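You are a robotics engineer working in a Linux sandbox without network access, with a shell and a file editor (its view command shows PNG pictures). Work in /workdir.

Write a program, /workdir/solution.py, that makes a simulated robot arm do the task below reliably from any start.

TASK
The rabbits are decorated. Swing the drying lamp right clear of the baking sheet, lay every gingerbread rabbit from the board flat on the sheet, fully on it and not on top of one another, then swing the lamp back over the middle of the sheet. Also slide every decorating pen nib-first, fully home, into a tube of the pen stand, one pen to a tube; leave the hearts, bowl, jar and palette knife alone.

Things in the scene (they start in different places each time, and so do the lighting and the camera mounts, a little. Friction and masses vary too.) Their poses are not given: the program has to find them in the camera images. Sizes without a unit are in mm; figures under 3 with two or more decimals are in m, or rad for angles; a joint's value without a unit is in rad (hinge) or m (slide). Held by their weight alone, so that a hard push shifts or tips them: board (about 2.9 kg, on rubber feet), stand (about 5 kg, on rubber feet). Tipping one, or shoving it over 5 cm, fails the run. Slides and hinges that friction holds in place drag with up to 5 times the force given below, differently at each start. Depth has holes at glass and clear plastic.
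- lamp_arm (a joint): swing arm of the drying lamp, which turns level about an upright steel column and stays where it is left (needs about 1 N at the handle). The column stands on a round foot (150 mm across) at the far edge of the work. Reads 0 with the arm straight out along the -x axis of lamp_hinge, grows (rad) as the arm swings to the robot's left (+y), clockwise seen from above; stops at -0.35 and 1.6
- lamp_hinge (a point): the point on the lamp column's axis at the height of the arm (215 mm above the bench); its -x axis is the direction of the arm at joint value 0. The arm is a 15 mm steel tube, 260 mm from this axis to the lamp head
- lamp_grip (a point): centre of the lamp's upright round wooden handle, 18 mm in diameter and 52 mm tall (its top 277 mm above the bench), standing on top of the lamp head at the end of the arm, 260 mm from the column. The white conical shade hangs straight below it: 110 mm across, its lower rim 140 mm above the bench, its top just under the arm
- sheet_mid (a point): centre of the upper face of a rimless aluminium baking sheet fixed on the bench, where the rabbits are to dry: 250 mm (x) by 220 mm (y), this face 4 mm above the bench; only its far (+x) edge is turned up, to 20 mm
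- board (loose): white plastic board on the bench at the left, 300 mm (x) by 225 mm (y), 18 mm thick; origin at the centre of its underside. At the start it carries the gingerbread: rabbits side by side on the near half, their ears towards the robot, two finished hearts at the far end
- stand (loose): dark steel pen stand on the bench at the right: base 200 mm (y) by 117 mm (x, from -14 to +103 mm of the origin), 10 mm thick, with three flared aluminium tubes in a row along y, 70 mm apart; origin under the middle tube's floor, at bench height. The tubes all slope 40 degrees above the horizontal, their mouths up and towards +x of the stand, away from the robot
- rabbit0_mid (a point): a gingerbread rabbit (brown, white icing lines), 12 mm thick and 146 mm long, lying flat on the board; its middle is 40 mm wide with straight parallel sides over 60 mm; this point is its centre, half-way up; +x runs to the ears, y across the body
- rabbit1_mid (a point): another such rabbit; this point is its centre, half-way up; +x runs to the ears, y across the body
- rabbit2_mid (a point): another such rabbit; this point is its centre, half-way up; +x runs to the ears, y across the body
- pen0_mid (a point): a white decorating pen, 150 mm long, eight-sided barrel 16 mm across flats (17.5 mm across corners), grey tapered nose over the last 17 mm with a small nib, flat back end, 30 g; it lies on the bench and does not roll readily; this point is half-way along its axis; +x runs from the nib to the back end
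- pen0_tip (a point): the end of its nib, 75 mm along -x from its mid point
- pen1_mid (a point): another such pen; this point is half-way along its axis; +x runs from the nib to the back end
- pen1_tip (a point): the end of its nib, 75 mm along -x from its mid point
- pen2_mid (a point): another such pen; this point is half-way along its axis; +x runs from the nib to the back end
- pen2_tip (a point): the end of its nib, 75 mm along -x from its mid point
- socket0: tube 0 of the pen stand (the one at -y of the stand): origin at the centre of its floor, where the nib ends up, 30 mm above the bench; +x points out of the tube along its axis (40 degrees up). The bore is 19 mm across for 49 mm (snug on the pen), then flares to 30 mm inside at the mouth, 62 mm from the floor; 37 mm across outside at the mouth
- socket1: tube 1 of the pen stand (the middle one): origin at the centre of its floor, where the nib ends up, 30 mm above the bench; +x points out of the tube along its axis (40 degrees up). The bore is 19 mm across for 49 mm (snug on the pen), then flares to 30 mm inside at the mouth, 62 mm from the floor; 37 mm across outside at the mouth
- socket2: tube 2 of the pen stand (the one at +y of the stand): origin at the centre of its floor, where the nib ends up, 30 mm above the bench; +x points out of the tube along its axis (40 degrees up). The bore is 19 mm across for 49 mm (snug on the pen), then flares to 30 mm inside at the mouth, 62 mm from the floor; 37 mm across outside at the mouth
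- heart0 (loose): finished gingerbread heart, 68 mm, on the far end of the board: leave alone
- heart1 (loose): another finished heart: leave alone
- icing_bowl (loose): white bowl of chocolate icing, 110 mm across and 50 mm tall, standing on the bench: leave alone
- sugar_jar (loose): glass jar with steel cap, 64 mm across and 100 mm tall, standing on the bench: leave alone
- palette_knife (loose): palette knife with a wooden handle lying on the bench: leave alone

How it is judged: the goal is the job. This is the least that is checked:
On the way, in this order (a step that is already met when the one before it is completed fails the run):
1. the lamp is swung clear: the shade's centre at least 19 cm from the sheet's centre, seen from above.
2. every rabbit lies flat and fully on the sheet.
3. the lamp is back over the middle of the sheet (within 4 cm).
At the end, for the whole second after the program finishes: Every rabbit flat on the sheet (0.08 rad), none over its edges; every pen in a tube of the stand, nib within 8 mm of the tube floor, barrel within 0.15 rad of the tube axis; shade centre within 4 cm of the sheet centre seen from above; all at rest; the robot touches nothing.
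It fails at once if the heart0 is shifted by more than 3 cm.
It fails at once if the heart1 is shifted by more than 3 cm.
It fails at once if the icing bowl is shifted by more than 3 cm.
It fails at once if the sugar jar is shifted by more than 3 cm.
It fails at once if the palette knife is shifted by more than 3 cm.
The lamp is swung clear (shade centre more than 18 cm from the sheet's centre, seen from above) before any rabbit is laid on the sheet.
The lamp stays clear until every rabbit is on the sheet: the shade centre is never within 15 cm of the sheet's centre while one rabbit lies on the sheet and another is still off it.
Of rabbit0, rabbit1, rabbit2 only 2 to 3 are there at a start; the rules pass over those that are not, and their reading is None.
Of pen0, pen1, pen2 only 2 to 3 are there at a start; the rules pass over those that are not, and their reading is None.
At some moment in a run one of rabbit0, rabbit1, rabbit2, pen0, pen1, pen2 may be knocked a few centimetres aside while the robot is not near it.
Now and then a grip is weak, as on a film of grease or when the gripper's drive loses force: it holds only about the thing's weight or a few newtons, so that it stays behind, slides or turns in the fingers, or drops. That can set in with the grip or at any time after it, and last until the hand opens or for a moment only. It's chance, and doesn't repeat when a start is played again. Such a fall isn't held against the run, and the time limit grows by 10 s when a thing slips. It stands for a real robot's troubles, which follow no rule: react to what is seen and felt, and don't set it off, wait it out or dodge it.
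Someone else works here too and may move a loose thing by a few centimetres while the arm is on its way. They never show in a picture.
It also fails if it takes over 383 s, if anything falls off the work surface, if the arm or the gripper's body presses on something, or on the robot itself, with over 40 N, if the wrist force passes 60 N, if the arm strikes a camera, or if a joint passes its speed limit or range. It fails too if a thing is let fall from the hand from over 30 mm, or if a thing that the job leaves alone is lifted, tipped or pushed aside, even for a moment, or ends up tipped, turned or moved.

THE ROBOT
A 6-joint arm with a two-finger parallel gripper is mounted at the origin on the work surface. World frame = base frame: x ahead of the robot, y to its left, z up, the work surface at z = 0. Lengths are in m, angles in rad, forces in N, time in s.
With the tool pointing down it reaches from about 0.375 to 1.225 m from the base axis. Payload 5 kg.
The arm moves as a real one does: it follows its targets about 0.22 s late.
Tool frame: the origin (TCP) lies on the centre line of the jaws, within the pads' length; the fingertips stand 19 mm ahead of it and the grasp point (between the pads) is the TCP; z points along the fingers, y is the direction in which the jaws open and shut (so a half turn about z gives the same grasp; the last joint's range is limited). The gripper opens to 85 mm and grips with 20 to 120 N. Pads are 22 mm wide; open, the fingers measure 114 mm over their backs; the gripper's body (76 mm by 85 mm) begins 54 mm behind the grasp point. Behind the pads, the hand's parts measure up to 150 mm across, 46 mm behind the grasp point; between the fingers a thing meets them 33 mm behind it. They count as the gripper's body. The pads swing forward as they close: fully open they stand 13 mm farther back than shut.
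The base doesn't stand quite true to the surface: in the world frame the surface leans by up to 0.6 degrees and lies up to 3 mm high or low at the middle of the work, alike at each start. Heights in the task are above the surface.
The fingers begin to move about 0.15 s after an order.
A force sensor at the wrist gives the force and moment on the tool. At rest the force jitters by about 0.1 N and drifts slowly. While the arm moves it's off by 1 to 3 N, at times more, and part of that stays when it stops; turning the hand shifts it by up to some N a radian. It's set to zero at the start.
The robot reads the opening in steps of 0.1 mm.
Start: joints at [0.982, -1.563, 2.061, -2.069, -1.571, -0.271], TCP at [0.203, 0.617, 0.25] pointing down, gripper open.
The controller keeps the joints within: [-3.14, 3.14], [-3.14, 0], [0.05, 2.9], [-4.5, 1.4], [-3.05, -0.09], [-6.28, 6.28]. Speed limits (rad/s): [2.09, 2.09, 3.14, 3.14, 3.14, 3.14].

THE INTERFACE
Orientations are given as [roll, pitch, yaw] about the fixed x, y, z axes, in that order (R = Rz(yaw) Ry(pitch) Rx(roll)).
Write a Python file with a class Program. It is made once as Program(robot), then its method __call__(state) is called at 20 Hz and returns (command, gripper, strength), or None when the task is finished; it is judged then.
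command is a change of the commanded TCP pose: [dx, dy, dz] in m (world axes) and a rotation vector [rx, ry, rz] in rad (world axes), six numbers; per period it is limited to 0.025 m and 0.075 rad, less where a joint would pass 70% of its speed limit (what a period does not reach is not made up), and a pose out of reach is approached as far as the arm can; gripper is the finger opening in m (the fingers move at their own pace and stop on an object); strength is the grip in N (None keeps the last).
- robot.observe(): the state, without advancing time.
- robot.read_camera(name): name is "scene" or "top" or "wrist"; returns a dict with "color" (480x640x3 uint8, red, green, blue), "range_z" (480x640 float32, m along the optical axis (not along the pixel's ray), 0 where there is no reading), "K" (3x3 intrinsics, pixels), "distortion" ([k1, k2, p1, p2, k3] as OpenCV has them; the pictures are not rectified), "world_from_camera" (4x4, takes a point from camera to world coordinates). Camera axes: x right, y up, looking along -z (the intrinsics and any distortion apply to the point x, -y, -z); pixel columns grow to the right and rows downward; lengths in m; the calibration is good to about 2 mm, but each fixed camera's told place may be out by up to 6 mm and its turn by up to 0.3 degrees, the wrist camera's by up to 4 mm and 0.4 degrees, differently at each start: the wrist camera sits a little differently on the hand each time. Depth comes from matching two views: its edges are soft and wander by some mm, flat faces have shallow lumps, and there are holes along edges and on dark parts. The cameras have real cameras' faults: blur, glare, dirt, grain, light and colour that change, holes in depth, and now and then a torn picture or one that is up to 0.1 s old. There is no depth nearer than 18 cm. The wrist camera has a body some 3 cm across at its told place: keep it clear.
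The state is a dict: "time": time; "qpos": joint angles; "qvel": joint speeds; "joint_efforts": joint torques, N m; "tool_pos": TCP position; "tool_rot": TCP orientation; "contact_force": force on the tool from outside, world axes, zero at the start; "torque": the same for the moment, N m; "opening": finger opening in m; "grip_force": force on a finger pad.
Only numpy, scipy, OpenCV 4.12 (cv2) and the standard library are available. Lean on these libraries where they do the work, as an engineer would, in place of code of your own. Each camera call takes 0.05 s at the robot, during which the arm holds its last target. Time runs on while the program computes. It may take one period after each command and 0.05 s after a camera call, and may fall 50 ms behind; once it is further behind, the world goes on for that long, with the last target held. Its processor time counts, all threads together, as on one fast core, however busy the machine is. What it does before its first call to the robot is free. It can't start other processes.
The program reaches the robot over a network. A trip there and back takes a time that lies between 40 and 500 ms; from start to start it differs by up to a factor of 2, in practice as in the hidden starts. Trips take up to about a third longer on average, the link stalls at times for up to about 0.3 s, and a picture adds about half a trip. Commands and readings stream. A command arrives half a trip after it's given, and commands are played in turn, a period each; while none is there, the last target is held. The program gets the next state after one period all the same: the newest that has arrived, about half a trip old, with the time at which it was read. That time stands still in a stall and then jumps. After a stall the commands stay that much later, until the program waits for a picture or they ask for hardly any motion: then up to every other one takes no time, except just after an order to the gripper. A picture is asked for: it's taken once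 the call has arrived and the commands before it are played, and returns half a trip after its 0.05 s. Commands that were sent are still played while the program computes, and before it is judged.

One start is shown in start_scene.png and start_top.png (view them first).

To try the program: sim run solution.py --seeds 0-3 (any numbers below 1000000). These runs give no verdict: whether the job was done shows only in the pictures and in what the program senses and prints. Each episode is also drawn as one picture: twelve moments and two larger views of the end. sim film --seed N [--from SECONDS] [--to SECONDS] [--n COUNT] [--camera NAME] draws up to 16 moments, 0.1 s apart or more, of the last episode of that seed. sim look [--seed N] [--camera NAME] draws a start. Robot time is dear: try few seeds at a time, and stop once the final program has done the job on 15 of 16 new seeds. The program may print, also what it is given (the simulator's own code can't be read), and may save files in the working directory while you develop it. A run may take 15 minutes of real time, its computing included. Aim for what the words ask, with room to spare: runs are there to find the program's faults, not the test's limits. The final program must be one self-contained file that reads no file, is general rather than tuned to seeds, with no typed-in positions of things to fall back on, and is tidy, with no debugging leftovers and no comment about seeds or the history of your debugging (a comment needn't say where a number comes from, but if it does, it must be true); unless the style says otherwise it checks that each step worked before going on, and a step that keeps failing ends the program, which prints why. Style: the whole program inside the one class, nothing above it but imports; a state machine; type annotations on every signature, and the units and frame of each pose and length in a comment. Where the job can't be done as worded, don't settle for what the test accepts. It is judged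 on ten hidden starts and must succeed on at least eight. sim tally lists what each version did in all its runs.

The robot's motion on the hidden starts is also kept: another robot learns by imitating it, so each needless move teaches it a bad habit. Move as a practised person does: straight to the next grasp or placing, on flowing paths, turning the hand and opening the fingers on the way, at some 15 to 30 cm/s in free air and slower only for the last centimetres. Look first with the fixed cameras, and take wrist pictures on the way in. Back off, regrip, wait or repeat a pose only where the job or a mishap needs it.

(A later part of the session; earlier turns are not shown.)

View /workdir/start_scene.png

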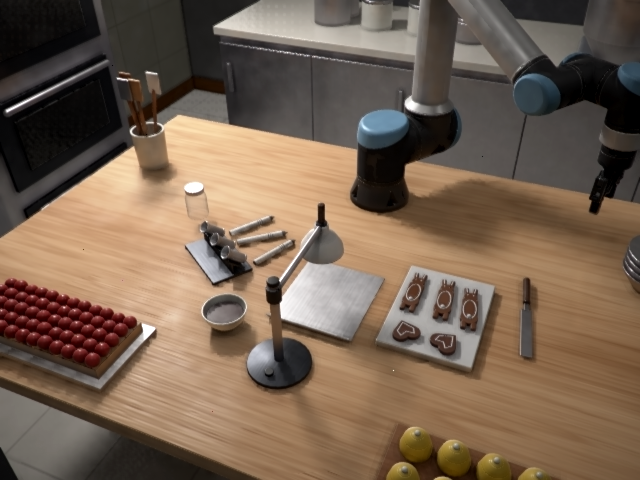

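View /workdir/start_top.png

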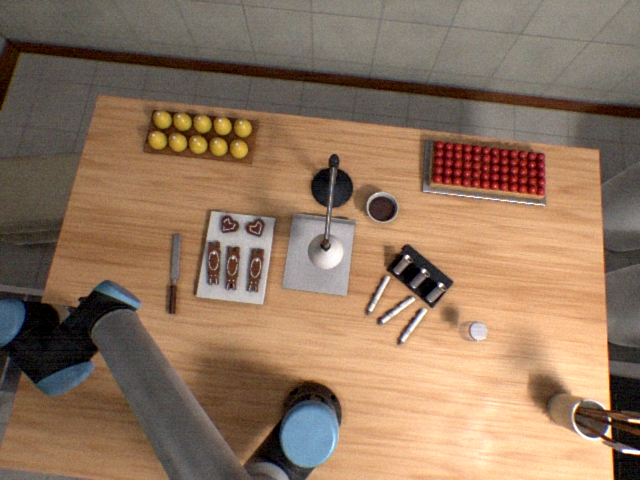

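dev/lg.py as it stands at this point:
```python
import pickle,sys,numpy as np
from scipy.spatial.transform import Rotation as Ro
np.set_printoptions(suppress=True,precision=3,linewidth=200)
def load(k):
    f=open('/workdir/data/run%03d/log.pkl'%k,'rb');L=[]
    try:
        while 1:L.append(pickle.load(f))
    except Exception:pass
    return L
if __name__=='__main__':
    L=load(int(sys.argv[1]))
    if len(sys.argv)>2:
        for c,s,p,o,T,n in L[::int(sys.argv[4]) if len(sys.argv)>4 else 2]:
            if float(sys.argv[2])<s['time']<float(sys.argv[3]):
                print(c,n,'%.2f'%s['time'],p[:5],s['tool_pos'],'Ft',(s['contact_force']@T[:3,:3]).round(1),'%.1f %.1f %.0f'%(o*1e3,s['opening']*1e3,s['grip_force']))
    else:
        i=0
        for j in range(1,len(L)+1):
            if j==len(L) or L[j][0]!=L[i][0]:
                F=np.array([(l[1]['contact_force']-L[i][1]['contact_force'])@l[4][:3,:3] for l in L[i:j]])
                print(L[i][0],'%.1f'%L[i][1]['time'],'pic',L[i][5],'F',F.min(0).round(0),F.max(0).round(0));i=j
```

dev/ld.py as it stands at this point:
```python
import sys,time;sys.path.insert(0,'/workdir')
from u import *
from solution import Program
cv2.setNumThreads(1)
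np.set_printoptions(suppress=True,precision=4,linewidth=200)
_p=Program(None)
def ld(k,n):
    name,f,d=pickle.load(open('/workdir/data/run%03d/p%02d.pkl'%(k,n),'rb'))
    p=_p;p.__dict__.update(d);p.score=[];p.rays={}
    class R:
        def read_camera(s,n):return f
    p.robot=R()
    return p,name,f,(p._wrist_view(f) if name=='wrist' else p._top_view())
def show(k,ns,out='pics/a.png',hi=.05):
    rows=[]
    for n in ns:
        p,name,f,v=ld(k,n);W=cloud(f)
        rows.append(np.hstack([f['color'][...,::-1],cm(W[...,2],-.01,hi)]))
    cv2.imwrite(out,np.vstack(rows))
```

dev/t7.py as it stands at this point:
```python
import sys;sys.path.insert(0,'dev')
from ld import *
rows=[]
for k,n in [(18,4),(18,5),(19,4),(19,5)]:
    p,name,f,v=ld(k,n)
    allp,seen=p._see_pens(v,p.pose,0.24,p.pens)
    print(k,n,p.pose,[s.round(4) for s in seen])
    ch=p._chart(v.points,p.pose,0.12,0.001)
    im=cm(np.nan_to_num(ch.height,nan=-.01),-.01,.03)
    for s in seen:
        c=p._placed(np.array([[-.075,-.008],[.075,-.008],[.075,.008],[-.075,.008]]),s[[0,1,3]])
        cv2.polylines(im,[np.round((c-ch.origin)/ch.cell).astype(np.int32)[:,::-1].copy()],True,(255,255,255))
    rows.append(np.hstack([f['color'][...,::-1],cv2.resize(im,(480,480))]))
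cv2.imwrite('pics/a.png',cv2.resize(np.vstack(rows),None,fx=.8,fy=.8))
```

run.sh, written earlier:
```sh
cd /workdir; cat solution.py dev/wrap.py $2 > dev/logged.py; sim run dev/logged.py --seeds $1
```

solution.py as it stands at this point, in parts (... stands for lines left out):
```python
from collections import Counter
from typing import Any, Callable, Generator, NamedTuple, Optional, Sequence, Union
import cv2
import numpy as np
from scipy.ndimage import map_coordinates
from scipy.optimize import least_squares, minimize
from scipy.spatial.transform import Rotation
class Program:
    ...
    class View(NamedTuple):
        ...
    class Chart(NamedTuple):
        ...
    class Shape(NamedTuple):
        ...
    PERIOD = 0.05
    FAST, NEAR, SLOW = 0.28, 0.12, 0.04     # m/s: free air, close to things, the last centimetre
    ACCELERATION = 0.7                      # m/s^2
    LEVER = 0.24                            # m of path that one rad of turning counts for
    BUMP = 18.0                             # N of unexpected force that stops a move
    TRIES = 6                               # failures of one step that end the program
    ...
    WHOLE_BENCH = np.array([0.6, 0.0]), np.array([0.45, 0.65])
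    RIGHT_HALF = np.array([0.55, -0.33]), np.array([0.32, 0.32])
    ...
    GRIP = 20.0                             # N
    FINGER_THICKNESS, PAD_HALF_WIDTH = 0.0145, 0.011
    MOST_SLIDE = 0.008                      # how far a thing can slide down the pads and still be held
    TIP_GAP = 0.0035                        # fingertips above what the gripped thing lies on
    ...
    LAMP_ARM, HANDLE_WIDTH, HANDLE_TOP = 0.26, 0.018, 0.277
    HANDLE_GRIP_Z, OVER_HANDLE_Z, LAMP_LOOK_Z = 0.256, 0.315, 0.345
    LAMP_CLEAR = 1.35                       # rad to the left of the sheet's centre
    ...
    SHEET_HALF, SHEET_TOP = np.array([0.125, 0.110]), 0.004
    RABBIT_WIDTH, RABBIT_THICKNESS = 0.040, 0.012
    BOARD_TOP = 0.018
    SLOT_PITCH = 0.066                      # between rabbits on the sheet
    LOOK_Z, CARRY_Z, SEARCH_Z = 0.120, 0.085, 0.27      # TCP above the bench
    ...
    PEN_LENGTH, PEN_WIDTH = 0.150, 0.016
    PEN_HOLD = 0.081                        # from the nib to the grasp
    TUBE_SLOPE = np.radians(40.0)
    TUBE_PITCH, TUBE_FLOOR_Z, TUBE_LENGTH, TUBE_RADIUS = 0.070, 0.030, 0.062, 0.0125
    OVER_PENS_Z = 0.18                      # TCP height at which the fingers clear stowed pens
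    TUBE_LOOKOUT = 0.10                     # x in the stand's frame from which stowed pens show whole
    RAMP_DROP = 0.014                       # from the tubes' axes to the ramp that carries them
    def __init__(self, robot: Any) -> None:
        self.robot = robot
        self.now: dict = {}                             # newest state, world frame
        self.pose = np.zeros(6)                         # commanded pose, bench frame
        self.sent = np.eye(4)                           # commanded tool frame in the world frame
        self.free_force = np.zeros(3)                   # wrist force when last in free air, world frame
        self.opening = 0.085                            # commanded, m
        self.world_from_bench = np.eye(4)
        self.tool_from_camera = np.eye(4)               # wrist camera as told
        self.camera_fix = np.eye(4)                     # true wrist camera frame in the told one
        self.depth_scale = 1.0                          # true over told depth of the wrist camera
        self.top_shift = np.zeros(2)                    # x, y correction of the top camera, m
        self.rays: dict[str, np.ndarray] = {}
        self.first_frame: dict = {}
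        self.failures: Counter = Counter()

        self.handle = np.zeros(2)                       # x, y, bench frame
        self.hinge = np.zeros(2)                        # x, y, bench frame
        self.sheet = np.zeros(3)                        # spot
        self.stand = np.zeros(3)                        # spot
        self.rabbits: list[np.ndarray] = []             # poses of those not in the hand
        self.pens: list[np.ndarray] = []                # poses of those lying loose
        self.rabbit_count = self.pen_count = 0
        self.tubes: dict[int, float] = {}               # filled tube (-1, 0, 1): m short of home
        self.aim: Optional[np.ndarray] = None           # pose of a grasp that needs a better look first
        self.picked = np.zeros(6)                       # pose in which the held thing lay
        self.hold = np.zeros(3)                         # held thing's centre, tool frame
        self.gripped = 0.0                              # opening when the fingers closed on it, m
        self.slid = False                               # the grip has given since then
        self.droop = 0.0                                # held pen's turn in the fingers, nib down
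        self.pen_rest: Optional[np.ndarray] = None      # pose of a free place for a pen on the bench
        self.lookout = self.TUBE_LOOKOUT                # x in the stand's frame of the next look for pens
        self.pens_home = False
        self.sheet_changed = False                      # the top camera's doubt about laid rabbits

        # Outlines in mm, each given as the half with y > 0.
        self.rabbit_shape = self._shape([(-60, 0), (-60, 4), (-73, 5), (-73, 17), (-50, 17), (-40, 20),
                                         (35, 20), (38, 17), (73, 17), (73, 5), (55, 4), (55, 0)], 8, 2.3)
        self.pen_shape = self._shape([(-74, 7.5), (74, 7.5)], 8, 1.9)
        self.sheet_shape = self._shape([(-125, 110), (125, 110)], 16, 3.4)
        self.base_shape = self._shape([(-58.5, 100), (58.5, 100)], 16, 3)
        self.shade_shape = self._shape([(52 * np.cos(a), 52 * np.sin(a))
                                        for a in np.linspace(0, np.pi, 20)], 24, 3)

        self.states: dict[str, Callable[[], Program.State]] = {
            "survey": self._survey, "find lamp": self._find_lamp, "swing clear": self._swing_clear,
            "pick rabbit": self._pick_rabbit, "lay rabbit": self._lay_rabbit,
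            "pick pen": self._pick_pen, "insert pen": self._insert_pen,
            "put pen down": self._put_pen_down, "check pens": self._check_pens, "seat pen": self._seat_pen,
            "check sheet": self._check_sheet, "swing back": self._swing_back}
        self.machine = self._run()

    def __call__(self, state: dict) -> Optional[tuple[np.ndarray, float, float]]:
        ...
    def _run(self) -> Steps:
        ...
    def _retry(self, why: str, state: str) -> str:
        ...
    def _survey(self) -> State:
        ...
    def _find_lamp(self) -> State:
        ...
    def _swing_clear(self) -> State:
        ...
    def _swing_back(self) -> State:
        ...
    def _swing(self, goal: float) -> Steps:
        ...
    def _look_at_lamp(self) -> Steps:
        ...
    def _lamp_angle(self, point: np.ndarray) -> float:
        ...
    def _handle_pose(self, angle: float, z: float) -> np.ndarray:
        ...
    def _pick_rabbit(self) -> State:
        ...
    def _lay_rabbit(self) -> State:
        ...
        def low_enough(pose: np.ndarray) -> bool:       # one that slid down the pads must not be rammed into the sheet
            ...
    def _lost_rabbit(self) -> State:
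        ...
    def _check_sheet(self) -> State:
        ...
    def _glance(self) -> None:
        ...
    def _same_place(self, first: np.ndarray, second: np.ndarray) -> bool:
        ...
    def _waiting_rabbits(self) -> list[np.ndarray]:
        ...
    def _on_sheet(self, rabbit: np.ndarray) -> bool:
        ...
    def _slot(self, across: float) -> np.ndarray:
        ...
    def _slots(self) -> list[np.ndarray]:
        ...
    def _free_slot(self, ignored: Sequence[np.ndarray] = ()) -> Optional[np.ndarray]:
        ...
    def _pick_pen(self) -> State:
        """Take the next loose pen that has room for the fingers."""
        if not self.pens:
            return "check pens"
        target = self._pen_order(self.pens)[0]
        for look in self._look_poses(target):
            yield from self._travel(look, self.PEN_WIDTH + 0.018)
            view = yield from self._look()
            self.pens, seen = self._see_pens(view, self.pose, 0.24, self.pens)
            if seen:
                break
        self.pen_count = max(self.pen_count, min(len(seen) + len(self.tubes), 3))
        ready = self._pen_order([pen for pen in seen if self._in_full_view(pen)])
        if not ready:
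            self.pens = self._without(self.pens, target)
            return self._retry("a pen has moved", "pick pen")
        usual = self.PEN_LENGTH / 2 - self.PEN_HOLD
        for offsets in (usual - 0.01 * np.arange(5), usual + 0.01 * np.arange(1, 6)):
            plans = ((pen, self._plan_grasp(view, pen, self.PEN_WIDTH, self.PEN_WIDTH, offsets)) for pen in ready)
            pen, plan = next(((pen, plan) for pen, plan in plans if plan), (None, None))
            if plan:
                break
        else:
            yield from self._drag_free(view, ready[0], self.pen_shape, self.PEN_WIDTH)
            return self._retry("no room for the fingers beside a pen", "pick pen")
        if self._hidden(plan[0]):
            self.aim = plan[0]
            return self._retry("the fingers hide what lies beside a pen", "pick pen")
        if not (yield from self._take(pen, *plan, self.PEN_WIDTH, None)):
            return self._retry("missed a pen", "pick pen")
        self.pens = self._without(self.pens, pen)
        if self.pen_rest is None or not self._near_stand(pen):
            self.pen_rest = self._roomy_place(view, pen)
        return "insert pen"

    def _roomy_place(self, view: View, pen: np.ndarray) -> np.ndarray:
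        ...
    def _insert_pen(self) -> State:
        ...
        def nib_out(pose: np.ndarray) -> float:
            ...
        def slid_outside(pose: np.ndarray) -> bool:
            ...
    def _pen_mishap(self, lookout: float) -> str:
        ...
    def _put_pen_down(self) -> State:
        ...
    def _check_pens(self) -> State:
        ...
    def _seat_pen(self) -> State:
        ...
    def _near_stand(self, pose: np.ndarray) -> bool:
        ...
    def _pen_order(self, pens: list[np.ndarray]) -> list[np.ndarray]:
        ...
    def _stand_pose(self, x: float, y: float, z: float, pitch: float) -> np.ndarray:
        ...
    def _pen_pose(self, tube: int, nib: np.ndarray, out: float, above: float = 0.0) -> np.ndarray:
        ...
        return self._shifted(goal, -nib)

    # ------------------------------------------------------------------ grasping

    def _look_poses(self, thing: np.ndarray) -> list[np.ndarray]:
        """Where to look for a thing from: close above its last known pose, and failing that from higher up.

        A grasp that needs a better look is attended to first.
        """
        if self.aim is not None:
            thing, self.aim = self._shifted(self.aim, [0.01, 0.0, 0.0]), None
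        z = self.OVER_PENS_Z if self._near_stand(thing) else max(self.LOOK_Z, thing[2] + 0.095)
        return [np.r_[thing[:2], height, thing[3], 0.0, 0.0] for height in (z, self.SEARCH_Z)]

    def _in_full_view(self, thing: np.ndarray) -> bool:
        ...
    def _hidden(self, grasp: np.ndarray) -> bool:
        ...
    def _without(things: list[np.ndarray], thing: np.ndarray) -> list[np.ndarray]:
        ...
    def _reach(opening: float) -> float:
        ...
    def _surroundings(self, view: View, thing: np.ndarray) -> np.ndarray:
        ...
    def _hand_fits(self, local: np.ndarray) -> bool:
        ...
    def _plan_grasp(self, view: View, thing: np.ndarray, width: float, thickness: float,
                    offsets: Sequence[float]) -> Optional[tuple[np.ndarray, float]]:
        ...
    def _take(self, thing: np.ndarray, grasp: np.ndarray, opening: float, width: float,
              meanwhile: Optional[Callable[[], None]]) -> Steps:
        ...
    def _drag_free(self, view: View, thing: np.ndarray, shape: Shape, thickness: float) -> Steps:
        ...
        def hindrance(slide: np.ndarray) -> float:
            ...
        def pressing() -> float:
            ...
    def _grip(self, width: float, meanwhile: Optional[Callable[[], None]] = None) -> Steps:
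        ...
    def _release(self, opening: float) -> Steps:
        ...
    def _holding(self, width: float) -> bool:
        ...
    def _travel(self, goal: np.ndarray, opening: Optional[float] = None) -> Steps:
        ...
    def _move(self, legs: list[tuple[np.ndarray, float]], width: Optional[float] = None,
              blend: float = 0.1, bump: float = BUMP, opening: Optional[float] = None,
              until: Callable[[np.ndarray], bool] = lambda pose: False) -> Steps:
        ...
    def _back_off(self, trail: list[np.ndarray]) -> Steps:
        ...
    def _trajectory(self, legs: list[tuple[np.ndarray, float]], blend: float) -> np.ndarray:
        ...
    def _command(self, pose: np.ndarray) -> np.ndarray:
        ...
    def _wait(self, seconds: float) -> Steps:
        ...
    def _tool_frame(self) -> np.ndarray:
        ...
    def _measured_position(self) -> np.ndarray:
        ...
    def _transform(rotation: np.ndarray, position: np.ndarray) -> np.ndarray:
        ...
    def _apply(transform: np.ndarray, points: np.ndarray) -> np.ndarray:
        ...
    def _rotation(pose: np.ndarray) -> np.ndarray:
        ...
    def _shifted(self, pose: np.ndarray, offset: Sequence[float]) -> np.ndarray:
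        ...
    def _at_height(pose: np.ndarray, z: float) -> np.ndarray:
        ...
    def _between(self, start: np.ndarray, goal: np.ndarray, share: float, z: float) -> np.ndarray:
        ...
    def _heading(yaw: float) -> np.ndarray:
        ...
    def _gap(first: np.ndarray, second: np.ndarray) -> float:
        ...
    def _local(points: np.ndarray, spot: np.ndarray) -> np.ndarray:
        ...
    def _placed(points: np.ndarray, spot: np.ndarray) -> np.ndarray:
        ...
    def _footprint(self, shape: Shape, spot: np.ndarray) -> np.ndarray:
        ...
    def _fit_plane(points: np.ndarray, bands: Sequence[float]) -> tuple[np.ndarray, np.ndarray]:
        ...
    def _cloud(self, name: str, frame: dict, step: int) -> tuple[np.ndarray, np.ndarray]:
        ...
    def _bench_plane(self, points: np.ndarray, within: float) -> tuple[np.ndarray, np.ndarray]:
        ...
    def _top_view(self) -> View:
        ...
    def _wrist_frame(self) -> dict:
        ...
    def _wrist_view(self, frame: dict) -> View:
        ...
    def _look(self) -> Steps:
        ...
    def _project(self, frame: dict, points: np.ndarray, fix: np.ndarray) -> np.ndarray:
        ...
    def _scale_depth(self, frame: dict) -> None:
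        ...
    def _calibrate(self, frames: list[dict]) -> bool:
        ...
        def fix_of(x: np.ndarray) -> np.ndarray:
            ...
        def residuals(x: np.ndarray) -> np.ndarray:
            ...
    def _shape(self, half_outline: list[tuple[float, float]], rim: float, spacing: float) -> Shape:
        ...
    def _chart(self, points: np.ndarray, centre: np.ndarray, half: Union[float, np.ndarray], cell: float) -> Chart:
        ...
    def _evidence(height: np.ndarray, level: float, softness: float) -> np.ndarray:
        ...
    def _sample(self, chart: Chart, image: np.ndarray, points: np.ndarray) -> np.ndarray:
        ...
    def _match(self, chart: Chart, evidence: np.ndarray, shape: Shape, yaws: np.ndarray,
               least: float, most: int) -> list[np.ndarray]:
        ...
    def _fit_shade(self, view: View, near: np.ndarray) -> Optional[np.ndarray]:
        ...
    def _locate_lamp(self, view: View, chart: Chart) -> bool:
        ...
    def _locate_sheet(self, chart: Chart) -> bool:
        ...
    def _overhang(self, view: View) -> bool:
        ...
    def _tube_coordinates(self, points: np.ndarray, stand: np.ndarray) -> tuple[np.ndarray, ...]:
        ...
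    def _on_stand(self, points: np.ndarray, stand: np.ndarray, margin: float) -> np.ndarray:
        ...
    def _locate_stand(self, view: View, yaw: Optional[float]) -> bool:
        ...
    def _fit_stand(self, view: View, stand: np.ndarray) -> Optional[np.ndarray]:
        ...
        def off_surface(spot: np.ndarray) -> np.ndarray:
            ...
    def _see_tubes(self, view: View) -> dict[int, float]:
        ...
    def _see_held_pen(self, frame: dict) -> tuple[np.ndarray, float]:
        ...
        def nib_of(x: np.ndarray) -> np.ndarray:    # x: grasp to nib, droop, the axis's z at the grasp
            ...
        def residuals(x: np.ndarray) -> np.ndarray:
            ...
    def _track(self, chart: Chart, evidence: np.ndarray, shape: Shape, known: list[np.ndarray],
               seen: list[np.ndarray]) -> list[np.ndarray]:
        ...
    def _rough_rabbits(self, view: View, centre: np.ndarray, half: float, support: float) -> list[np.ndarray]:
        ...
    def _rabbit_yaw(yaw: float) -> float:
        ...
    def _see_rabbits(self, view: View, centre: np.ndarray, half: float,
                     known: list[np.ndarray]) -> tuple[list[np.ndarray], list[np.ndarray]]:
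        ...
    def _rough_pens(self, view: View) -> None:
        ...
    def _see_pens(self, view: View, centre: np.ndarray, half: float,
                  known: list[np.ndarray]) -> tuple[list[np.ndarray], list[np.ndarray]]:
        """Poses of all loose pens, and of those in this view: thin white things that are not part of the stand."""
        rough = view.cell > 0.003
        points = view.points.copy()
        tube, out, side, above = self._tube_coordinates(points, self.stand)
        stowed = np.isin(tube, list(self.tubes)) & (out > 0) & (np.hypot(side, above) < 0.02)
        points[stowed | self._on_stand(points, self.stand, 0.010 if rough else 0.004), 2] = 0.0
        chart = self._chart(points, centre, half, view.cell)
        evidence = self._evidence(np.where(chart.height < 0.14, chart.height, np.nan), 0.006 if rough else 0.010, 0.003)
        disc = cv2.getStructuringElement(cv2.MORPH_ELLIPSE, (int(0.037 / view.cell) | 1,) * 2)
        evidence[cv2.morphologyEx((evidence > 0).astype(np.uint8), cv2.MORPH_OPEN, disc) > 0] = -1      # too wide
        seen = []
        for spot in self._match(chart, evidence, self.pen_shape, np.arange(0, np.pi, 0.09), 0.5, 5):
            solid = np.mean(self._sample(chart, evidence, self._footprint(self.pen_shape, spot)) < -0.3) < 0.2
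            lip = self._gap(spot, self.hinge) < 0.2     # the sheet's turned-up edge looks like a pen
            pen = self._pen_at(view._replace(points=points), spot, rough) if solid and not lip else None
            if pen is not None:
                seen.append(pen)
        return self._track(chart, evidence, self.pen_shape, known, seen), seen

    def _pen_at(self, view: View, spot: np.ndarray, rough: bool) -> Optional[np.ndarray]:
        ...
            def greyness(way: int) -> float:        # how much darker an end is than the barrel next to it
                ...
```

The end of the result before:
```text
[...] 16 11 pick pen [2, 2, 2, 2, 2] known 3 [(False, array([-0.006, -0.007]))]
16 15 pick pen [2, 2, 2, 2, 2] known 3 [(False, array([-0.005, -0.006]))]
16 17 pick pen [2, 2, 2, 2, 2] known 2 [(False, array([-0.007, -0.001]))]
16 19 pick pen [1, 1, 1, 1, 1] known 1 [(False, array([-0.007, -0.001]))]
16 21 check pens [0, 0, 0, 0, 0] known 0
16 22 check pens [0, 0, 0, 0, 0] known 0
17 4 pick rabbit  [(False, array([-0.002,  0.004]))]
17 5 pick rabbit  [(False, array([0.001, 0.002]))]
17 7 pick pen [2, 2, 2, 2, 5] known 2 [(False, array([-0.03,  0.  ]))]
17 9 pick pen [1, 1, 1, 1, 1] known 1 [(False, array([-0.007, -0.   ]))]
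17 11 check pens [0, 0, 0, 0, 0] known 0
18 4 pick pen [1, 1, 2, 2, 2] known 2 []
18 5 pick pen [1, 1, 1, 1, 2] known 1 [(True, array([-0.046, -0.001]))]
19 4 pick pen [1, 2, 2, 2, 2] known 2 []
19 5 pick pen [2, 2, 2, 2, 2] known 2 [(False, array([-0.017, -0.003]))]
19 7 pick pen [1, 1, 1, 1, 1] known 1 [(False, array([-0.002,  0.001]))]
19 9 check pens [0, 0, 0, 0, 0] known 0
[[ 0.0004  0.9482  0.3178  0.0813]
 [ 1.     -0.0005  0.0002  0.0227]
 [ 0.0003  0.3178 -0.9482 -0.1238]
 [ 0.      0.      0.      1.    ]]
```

```bash
cd /workdir && python3 - <<'E'
s=open('solution.py').read()
def rep(a,b):
    global s
    assert s.count(a)==1,a
    s=s.replace(a,b)
rep('''        for spot in self._match(chart, evidence, self.pen_shape, np.arange(0, np.pi, 0.09), 0.5, 5):
            solid = np.mean(self._sample(chart, evidence, self._footprint(self.pen_shape, spot)) < -0.3) < 0.2
            lip = self._gap(spot, self.hinge) < 0.2     # the sheet's turned-up edge looks like a pen
            pen = self._pen_at(view._replace(points=points), spot, rough) if solid and not lip else None
            if pen is not None:
                seen.append(pen)
''','''        for least in (0.5, 0.4):        # pens that touch each other show one flank each, and score less
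            for spot in self._match(chart, evidence, self.pen_shape, np.arange(0, np.pi, 0.09), least, 5):
                solid = np.mean(self._sample(chart, evidence, self._footprint(self.pen_shape, spot)) < -0.3) < 0.2
                lip = self._gap(spot, self.hinge) < 0.2     # the sheet's turned-up edge looks like a pen
                pen = self._pen_at(view._replace(points=points), spot, rough) if solid and not lip else None
                if pen is not None:
                    seen.append(pen)
            if seen or rough:
                break
''')
rep('''            yield from self._drag_free(view, ready[0], self.pen_shape''','''            self.aim = ready[0].copy()      # the drag frees its neighbour too
            yield from self._drag_free(view, ready[0], self.pen_shape''')
rep("# pose of a grasp that needs a better look first","# pose of a place that needs a fresh look")
rep("A grasp that needs a better look is attended to first.","A place that needs a fresh look is attended to first.")
open('solution.py','w').write(s)
E
awk 'length>120{print FNR": "length}' solution.py; bash dev/run.sh 14 dev/hem.py;  bash dev/run.sh 16-17 dev/hem.py
```

```text
seed 14: ran (51.63 s, 0.76 s of it while the program computed)
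  peaks (forces smoothed over 0.04 s; joint_speed as a share of its limit): {'wrist_N': 21.56, 'joint_speed': 0.5}
  printed:
    /workdir/data/run020
    hemmed 13.85
    23.4 s: no room for the fingers beside a pen
    24.7 s: the fingers hide what lies beside a pen
    held [0.1012 0.     0.0151] 0.0 hold [0.026  0.     0.0151] rest [ 0.313 -0.37   0.008  2.723  0.     0.   ] [ 0.325 -0.342  0.008  2.723  0.     0.   ]
    held [0.0801 0.     0.0151] 0.0 hold [ 0.006  -0.      0.0151] rest [ 0.273 -0.302  0.008  2.722  0.     0.   ] [ 0.273 -0.302  0.008  2.722  0.     0.   ]
    37.7 s: a pen is held badly
    held [0.0807 0.     0.0151] 0.0 hold [ 0.006  -0.      0.0151] rest [ 0.273 -0.302  0.008  2.718  0.     0.   ] [ 0.273 -0.302  0.009  2.718  0.     0.   ]
    tubes {0: 0.00040824409713599574, 1: 0.0009209371446496917}
    done at 50.2 s
seed 14 drawn, picture: /workdir/pics/film_38_14.png
1 run
seed 16: ran (63.36 s, 0.87 s of it while the program computed)
  peaks (forces smoothed over 0.04 s; joint_speed as a share of its limit): {'wrist_N': 19.76, 'joint_speed': 0.51}
  printed:
    /workdir/data/run022
    hemmed 11.9083
    held [0.0802 0.     0.0151] 0.0 hold [ 0.006  -0.      0.0151] rest [ 0.331 -0.313  0.008  2.536  0.     0.   ] [ 0.331 -0.313  0.008  2.536  0.     0.   ]
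    30.5 s: no room for the fingers beside a pen
    31.9 s: a pen has moved
    held [0. 0. 0.] 0.0 hold [-0.034   0.      0.0151] rest [ 0.305 -0.259  0.008  2.699  0.     0.   ] [ 0.318 -0.232  0.008  2.699  0.     0.   ]
    36.7 s: a pen is held badly
    held [0.081  0.     0.0151] 0.0 hold [ 0.006  -0.      0.0151] rest [ 0.301 -0.267  0.008  2.693  0.     0.   ] [ 0.308 -0.253  0.008  2.693  0.     0.   ]
    tubes {0: 0.0004368642112232701, 1: 5.562951396881344e-05}
    49.7 s: a pen is missing
    held [0.0818 0.     0.0151] 0.0 hold [0.006  0.     0.0151] rest [ 0.377 -0.242  0.008  2.7    0.     0.   ] [ 0.377 -0.242  0.008  2.7    0.     0.   ]
    tubes {-1: 0.0002159437876430026, 0: 0.0004949771976826556, 1: -2.8595663157299223e-05}
    done at 61.8 s
seed 17: ran (43.1 s, 0.57 s of it while the program computed)
  peaks (forces smoothed over 0.04 s; joint_speed as a share of its limit): {'wrist_N': 23.08, 'joint_speed': 0.51}
  printed:
    /workdir/data/run021
    hemmed 11.9917
    21.4 s: no room for the fingers beside a pen
    22.8 s: the fingers hide what lies beside a pen
    held [0.121  0.     0.0151] 0.0 hold [0.046  0.     0.0151] rest [ 0.311 -0.36   0.008  2.736  0.     0.   ] [ 0.323 -0.332  0.009  2.736  0.     0.   ]
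    held [0.0821 0.     0.0151] 0.0 hold [0.006  0.     0.0151] rest [ 0.284 -0.297  0.008  2.787  0.     0.   ] [ 0.284 -0.297  0.009  2.787  0.     0.   ]
    tubes {0: 0.0011133690489215642, 1: 0.000986591732691916}
    done at 41.6 s
seed 16 drawn, picture: /workdir/pics/film_40_16.png
seed 17 drawn, picture: /workdir/pics/film_40_17.png
2 run
```

```bash
cd /workdir && python3 dev/lg.py 20 34.8 38 1 | cut -c1-200 | awk 'NR%1==0' | head -50; cat > dev/t7.py <<'E'
import sys;sys.path.insert(0,'dev')
from ld import *
rows=[]
for k,n in [(22,6),(22,7),(22,8),(22,10)]:
    p,name,f,v=ld(k,n)
    allp,seen=p._see_pens(v,p.pose,0.24,p.pens)
    print(k,n,p.cur,p.pose,'\n seen',[s.round(3) for s in seen],'\n known',[s.round(3) for s in p.pens],'\n all',len(allp))
    ch=p._chart(v.points,p.pose,0.15,0.001)
    im=cm(np.nan_to_num(ch.height,nan=-.01),-.01,.03)
    for s in seen:
        c=p._placed(np.array([[-.075,-.008],[.075,-.008],[.075,.008],[-.075,.008]]),s[[0,1,3]])
        cv2.polylines(im,[np.round((c-ch.origin)/ch.cell).astype(np.int32)[:,::-1].copy()],True,(255,255,255))
    rows.append(np.hstack([f['color'][...,::-1],cv2.resize(im,(480,480))]))
cv2.imwrite('pics/a.png',cv2.resize(np.vstack(rows),None,fx=.7,fy=.7))
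E
python3 dev/t7.py
```

View /workdir/pics/a.png

```text
pick pen 9 34.83 [ 0.279 -0.305  0.034  2.722  0.   ] [ 0.279 -0.305  0.096] Ft [0.7 0.9 0.7] 34.0 34.0 0
pick pen 9 34.88 [ 0.279 -0.305  0.03   2.722  0.   ] [ 0.279 -0.305  0.09 ] Ft [ 0.1  1.5 -0.2] 34.0 34.0 0
pick pen 9 34.92 [ 0.279 -0.305  0.028  2.722  0.   ] [ 0.279 -0.305  0.081] Ft [-0.5  1.3 -0.9] 34.0 34.0 0
pick pen 9 34.98 [ 0.279 -0.305  0.026  2.722  0.   ] [ 0.279 -0.305  0.073] Ft [ 0.1 -0.2  0.1] 34.0 34.0 0
pick pen 9 35.02 [ 0.279 -0.305  0.024  2.722  0.   ] [ 0.279 -0.305  0.064] Ft [1.4 1.9 0.4] 34.0 34.0 0
pick pen 9 35.08 [ 0.279 -0.305  0.024  2.722  0.   ] [ 0.279 -0.305  0.056] Ft [0.3 1.2 0.4] 34.0 34.0 0
pick pen 9 35.12 [ 0.279 -0.305  0.024  2.722  0.   ] [ 0.279 -0.305  0.049] Ft [-0.  -0.9  0.8] 34.0 34.0 0
pick pen 9 35.18 [ 0.279 -0.305  0.024  2.722  0.   ] [ 0.279 -0.305  0.041] Ft [-1.3  0.2  1.1] 0.0 34.0 0
pick pen 9 35.23 [ 0.279 -0.305  0.024  2.722  0.   ] [ 0.279 -0.305  0.037] Ft [-1.2  1.5  1.2] 0.0 34.0 0
pick pen 9 35.27 [ 0.279 -0.305  0.024  2.722  0.   ] [ 0.279 -0.305  0.033] Ft [0.1 1.5 1.9] 0.0 34.0 0
pick pen 9 35.33 [ 0.279 -0.305  0.024  2.722  0.   ] [ 0.279 -0.305  0.029] Ft [-0.3  1.   1.4] 0.0 34.0 0
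pick pen 9 35.38 [ 0.279 -0.305  0.024  2.722  0.   ] [ 0.279 -0.305  0.027] Ft [-0.3  0.2  0.8] 0.0 34.0 0
pick pen 9 35.42 [ 0.279 -0.305  0.024  2.722  0.   ] [ 0.279 -0.305  0.025] Ft [-0.8  0.7 -0.1] 0.0 34.0 0
pick pen 9 35.48 [ 0.279 -0.305  0.024  2.722  0.   ] [ 0.279 -0.305  0.023] Ft [-0.8  0.4  0.2] 0.0 34.0 0
pick pen 9 35.52 [ 0.279 -0.305  0.024  2.722  0.   ] [ 0.279 -0.305  0.023] Ft [-0.3  0.8 -0. ] 0.0 29.3 0
pick pen 9 35.58 [ 0.279 -0.305  0.024  2.722  0.   ] [ 0.279 -0.305  0.022] Ft [-0.6  0.6 -0.3] 0.0 21.9 0
pick pen 9 35.62 [ 0.279 -0.305  0.024  2.722  0.   ] [ 0.279 -0.305  0.022] Ft [  4.6   3.9 -18.8] 0.0 15.2 25
pick pen 9 35.67 [ 0.279 -0.305  0.024  2.722  0.   ] [ 0.279 -0.305  0.022] Ft [  3.1   2.5 -14.7] 0.0 15.2 24
insert pen 9 35.73 [ 0.279 -0.305  0.024  2.722  0.   ] [ 0.279 -0.305  0.022] Ft [  4.2   2.6 -17.1] 0.0 15.2 25
insert pen 9 35.77 [ 0.279 -0.305  0.027  2.722  0.   ] [ 0.279 -0.305  0.022] Ft [  4.3   2.8 -18.2] 0.0 15.2 25
insert pen 9 35.83 [ 0.279 -0.305  0.031  2.722  0.   ] [ 0.279 -0.305  0.022] Ft [-0.6 -0.1 -2.4] 0.0 15.2 23
insert pen 9 35.87 [ 0.279 -0.305  0.037  2.722  0.   ] [ 0.279 -0.305  0.022] Ft [-0.4  0.1 -0.7] 0.0 15.7 8
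insert pen 9 35.93 [ 0.279 -0.305  0.045  2.722  0.   ] [ 0.279 -0.305  0.021] Ft [-0.3  0.4 -0.3] 0.0 15.8 5
insert pen 9 35.98 [ 0.279 -0.305  0.055  2.722  0.   ] [ 0.279 -0.305  0.021] Ft [-0.4  0.2  0.3] 0.0 15.8 5
insert pen 9 36.02 [ 0.279 -0.305  0.066  2.722  0.   ] [ 0.279 -0.305  0.022] Ft [-0.4  0.7  0.7] 0.0 15.8 5
insert pen 9 36.08 [ 0.279 -0.305  0.079  2.722  0.   ] [ 0.279 -0.305  0.022] Ft [-0.6  0.4  0.9] 0.0 15.8 5
insert pen 9 36.12 [ 0.281 -0.305  0.092  2.721  0.003] [ 0.279 -0.305  0.024] Ft [-0.4  0.4  1.5] 0.0 15.8 5
insert pen 9 36.17 [ 0.285 -0.305  0.104  2.719  0.009] [ 0.279 -0.305  0.026] Ft [-0.4  1.2  0.9] 0.0 15.8 5
insert pen 9 36.23 [ 0.292 -0.305  0.114  2.716  0.018] [ 0.279 -0.305  0.03 ] Ft [-0.  -0.1  1.9] 0.0 15.8 5
insert pen 9 36.27 [ 0.302 -0.305  0.122  2.711  0.031] [ 0.279 -0.305  0.036] Ft [-0.2  1.2  1.6] 0.0 15.8 5
insert pen 9 36.33 [ 0.313 -0.306  0.127  2.706  0.045] [ 0.279 -0.305  0.045] Ft [-0.5  2.3  0.9] 0.0 15.8 5
insert pen 9 36.38 [ 0.324 -0.306  0.131  2.7    0.061] [ 0.279 -0.305  0.052] Ft [0.9 1.1 0.9] 0.0 15.8 5
insert pen 9 36.42 [ 0.337 -0.306  0.134  2.694  0.078] [ 0.28  -0.305  0.062] Ft [ 0.8  0.9 -1.3] 0.0 15.8 5
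insert pen 9 36.48 [ 0.35  -0.307  0.137  2.688  0.095] [ 0.282 -0.306  0.075] Ft [ 2.2  1.6 -0.8] 0.0 15.8 5
insert pen 9 36.53 [ 0.363 -0.307  0.14   2.682  0.112] [ 0.285 -0.306  0.086] Ft [-0.1  0.7 -0.7] 0.0 15.8 5
insert pen 9 36.58 [ 0.376 -0.307  0.143  2.675  0.13 ] [ 0.289 -0.306  0.094] Ft [ 2.   0.3 -0.5] 0.0 15.8 5
insert pen 9 36.63 [ 0.389 -0.308  0.146  2.669  0.147] [ 0.296 -0.307  0.105] Ft [-0.2  0.1 -0.6] 0.0 15.8 5
insert pen 9 36.67 [ 0.401 -0.308  0.15   2.663  0.164] [ 0.303 -0.307  0.112] Ft [0.  2.5 1.4] 0.0 15.8 5
insert pen 9 36.73 [ 0.414 -0.308  0.153  2.657  0.181] [ 0.312 -0.307  0.118] Ft [0.8 1.  0.7] 0.0 15.8 5
insert pen 9 36.77 [ 0.426 -0.309  0.156  2.651  0.197] [ 0.323 -0.308  0.123] Ft [-0.4 -0.5  1.1] 0.0 15.8 5
insert pen 9 36.83 [ 0.437 -0.309  0.158  2.646  0.211] [ 0.336 -0.308  0.128] Ft [-0.4  0.5 -1.3] 0.0 15.8 5
insert pen 9 36.88 [ 0.446 -0.309  0.16   2.642  0.223] [ 0.348 -0.308  0.132] Ft [0.1 0.6 0.6] 0.0 15.8 5
insert pen 9 36.92 [ 0.453 -0.309  0.162  2.638  0.233] [ 0.358 -0.309  0.135] Ft [-0.1 -1.7 -0.8] 0.0 15.8 5
insert pen 9 36.97 [ 0.458 -0.309  0.163  2.636  0.24 ] [ 0.369 -0.309  0.138] Ft [ 1.5 -0.5 -1.6] 0.0 15.8 5
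insert pen 9 37.02 [ 0.462 -0.31   0.164  2.634  0.246] [ 0.384 -0.309  0.142] Ft [0.6 1.8 0.7] 0.0 15.8 5
insert pen 9 37.08 [ 0.465 -0.31   0.165  2.633  0.249] [ 0.396 -0.31   0.145] Ft [-0.9  1.3  2.1] 0.0 15.8 5
insert pen 9 37.13 [ 0.466 -0.31   0.165  2.632  0.25 ] [ 0.41  -0.31   0.148] Ft [-2.6 -0.5  1. ] 0.0 15.8 5
insert pen 9 37.18 [ 0.466 -0.31   0.165  2.632  0.25 ] [ 0.421 -0.31   0.151] Ft [-2.  -0.2  1. ] 0.0 15.8 5
insert pen 9 37.23 [ 0.466 -0.31   0.165  2.632  0.25 ] [ 0.43  -0.31   0.153] Ft [-1.2  0.9  0.8] 0.0 15.8 5
insert pen 9 37.27 [ 0.466 -0.31   0.165  2.632  0.25 ] [ 0.439 -0.31   0.155] Ft [-0.9  0.7  0.3] 0.0 15.8 5
22 6 pick pen [ 0.3755 -0.2441  0.12    2.6783  0.      0.    ] 
 seen [array([ 0.37 , -0.257,  0.008,  2.696,  0.   ,  0.   ])] 
 known [array([ 0.369, -0.257,  0.008,  2.698,  0.   ,  0.   ]), array([ 0.375, -0.244,  0.008,  2.678,  0.   ,  0.   ])] 
 all 2
22 7 pick pen [ 0.3606 -0.2523  0.12    2.6962  0.      0.    ] 
 seen [array([ 0.318, -0.232,  0.008,  2.7  ,  0.   ,  0.   ])] 
 known [array([ 0.311, -0.229,  0.008,  2.696,  0.   ,  0.   ]), array([ 0.375, -0.244,  0.008,  2.678,  0.   ,  0.   ])] 
 all 2
22 8 pick pen [ 0.3181 -0.2318  0.12    2.6997  0.      0.    ] 
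 seen [array([ 0.318, -0.232,  0.008,  2.699,  0.   ,  0.   ])] 
 known [array([ 0.318, -0.232,  0.008,  2.7  ,  0.   ,  0.   ])] 
 all 1
22 10 pick pen [ 0.3054 -0.2593  0.12    2.6985  0.      0.    ] 
 seen [array([ 0.308, -0.253,  0.008,  2.693,  0.   ,  0.   ])] 
 known [array([ 0.305, -0.259,  0.008,  2.699,  0.   ,  0.   ])] 
 all 1
```

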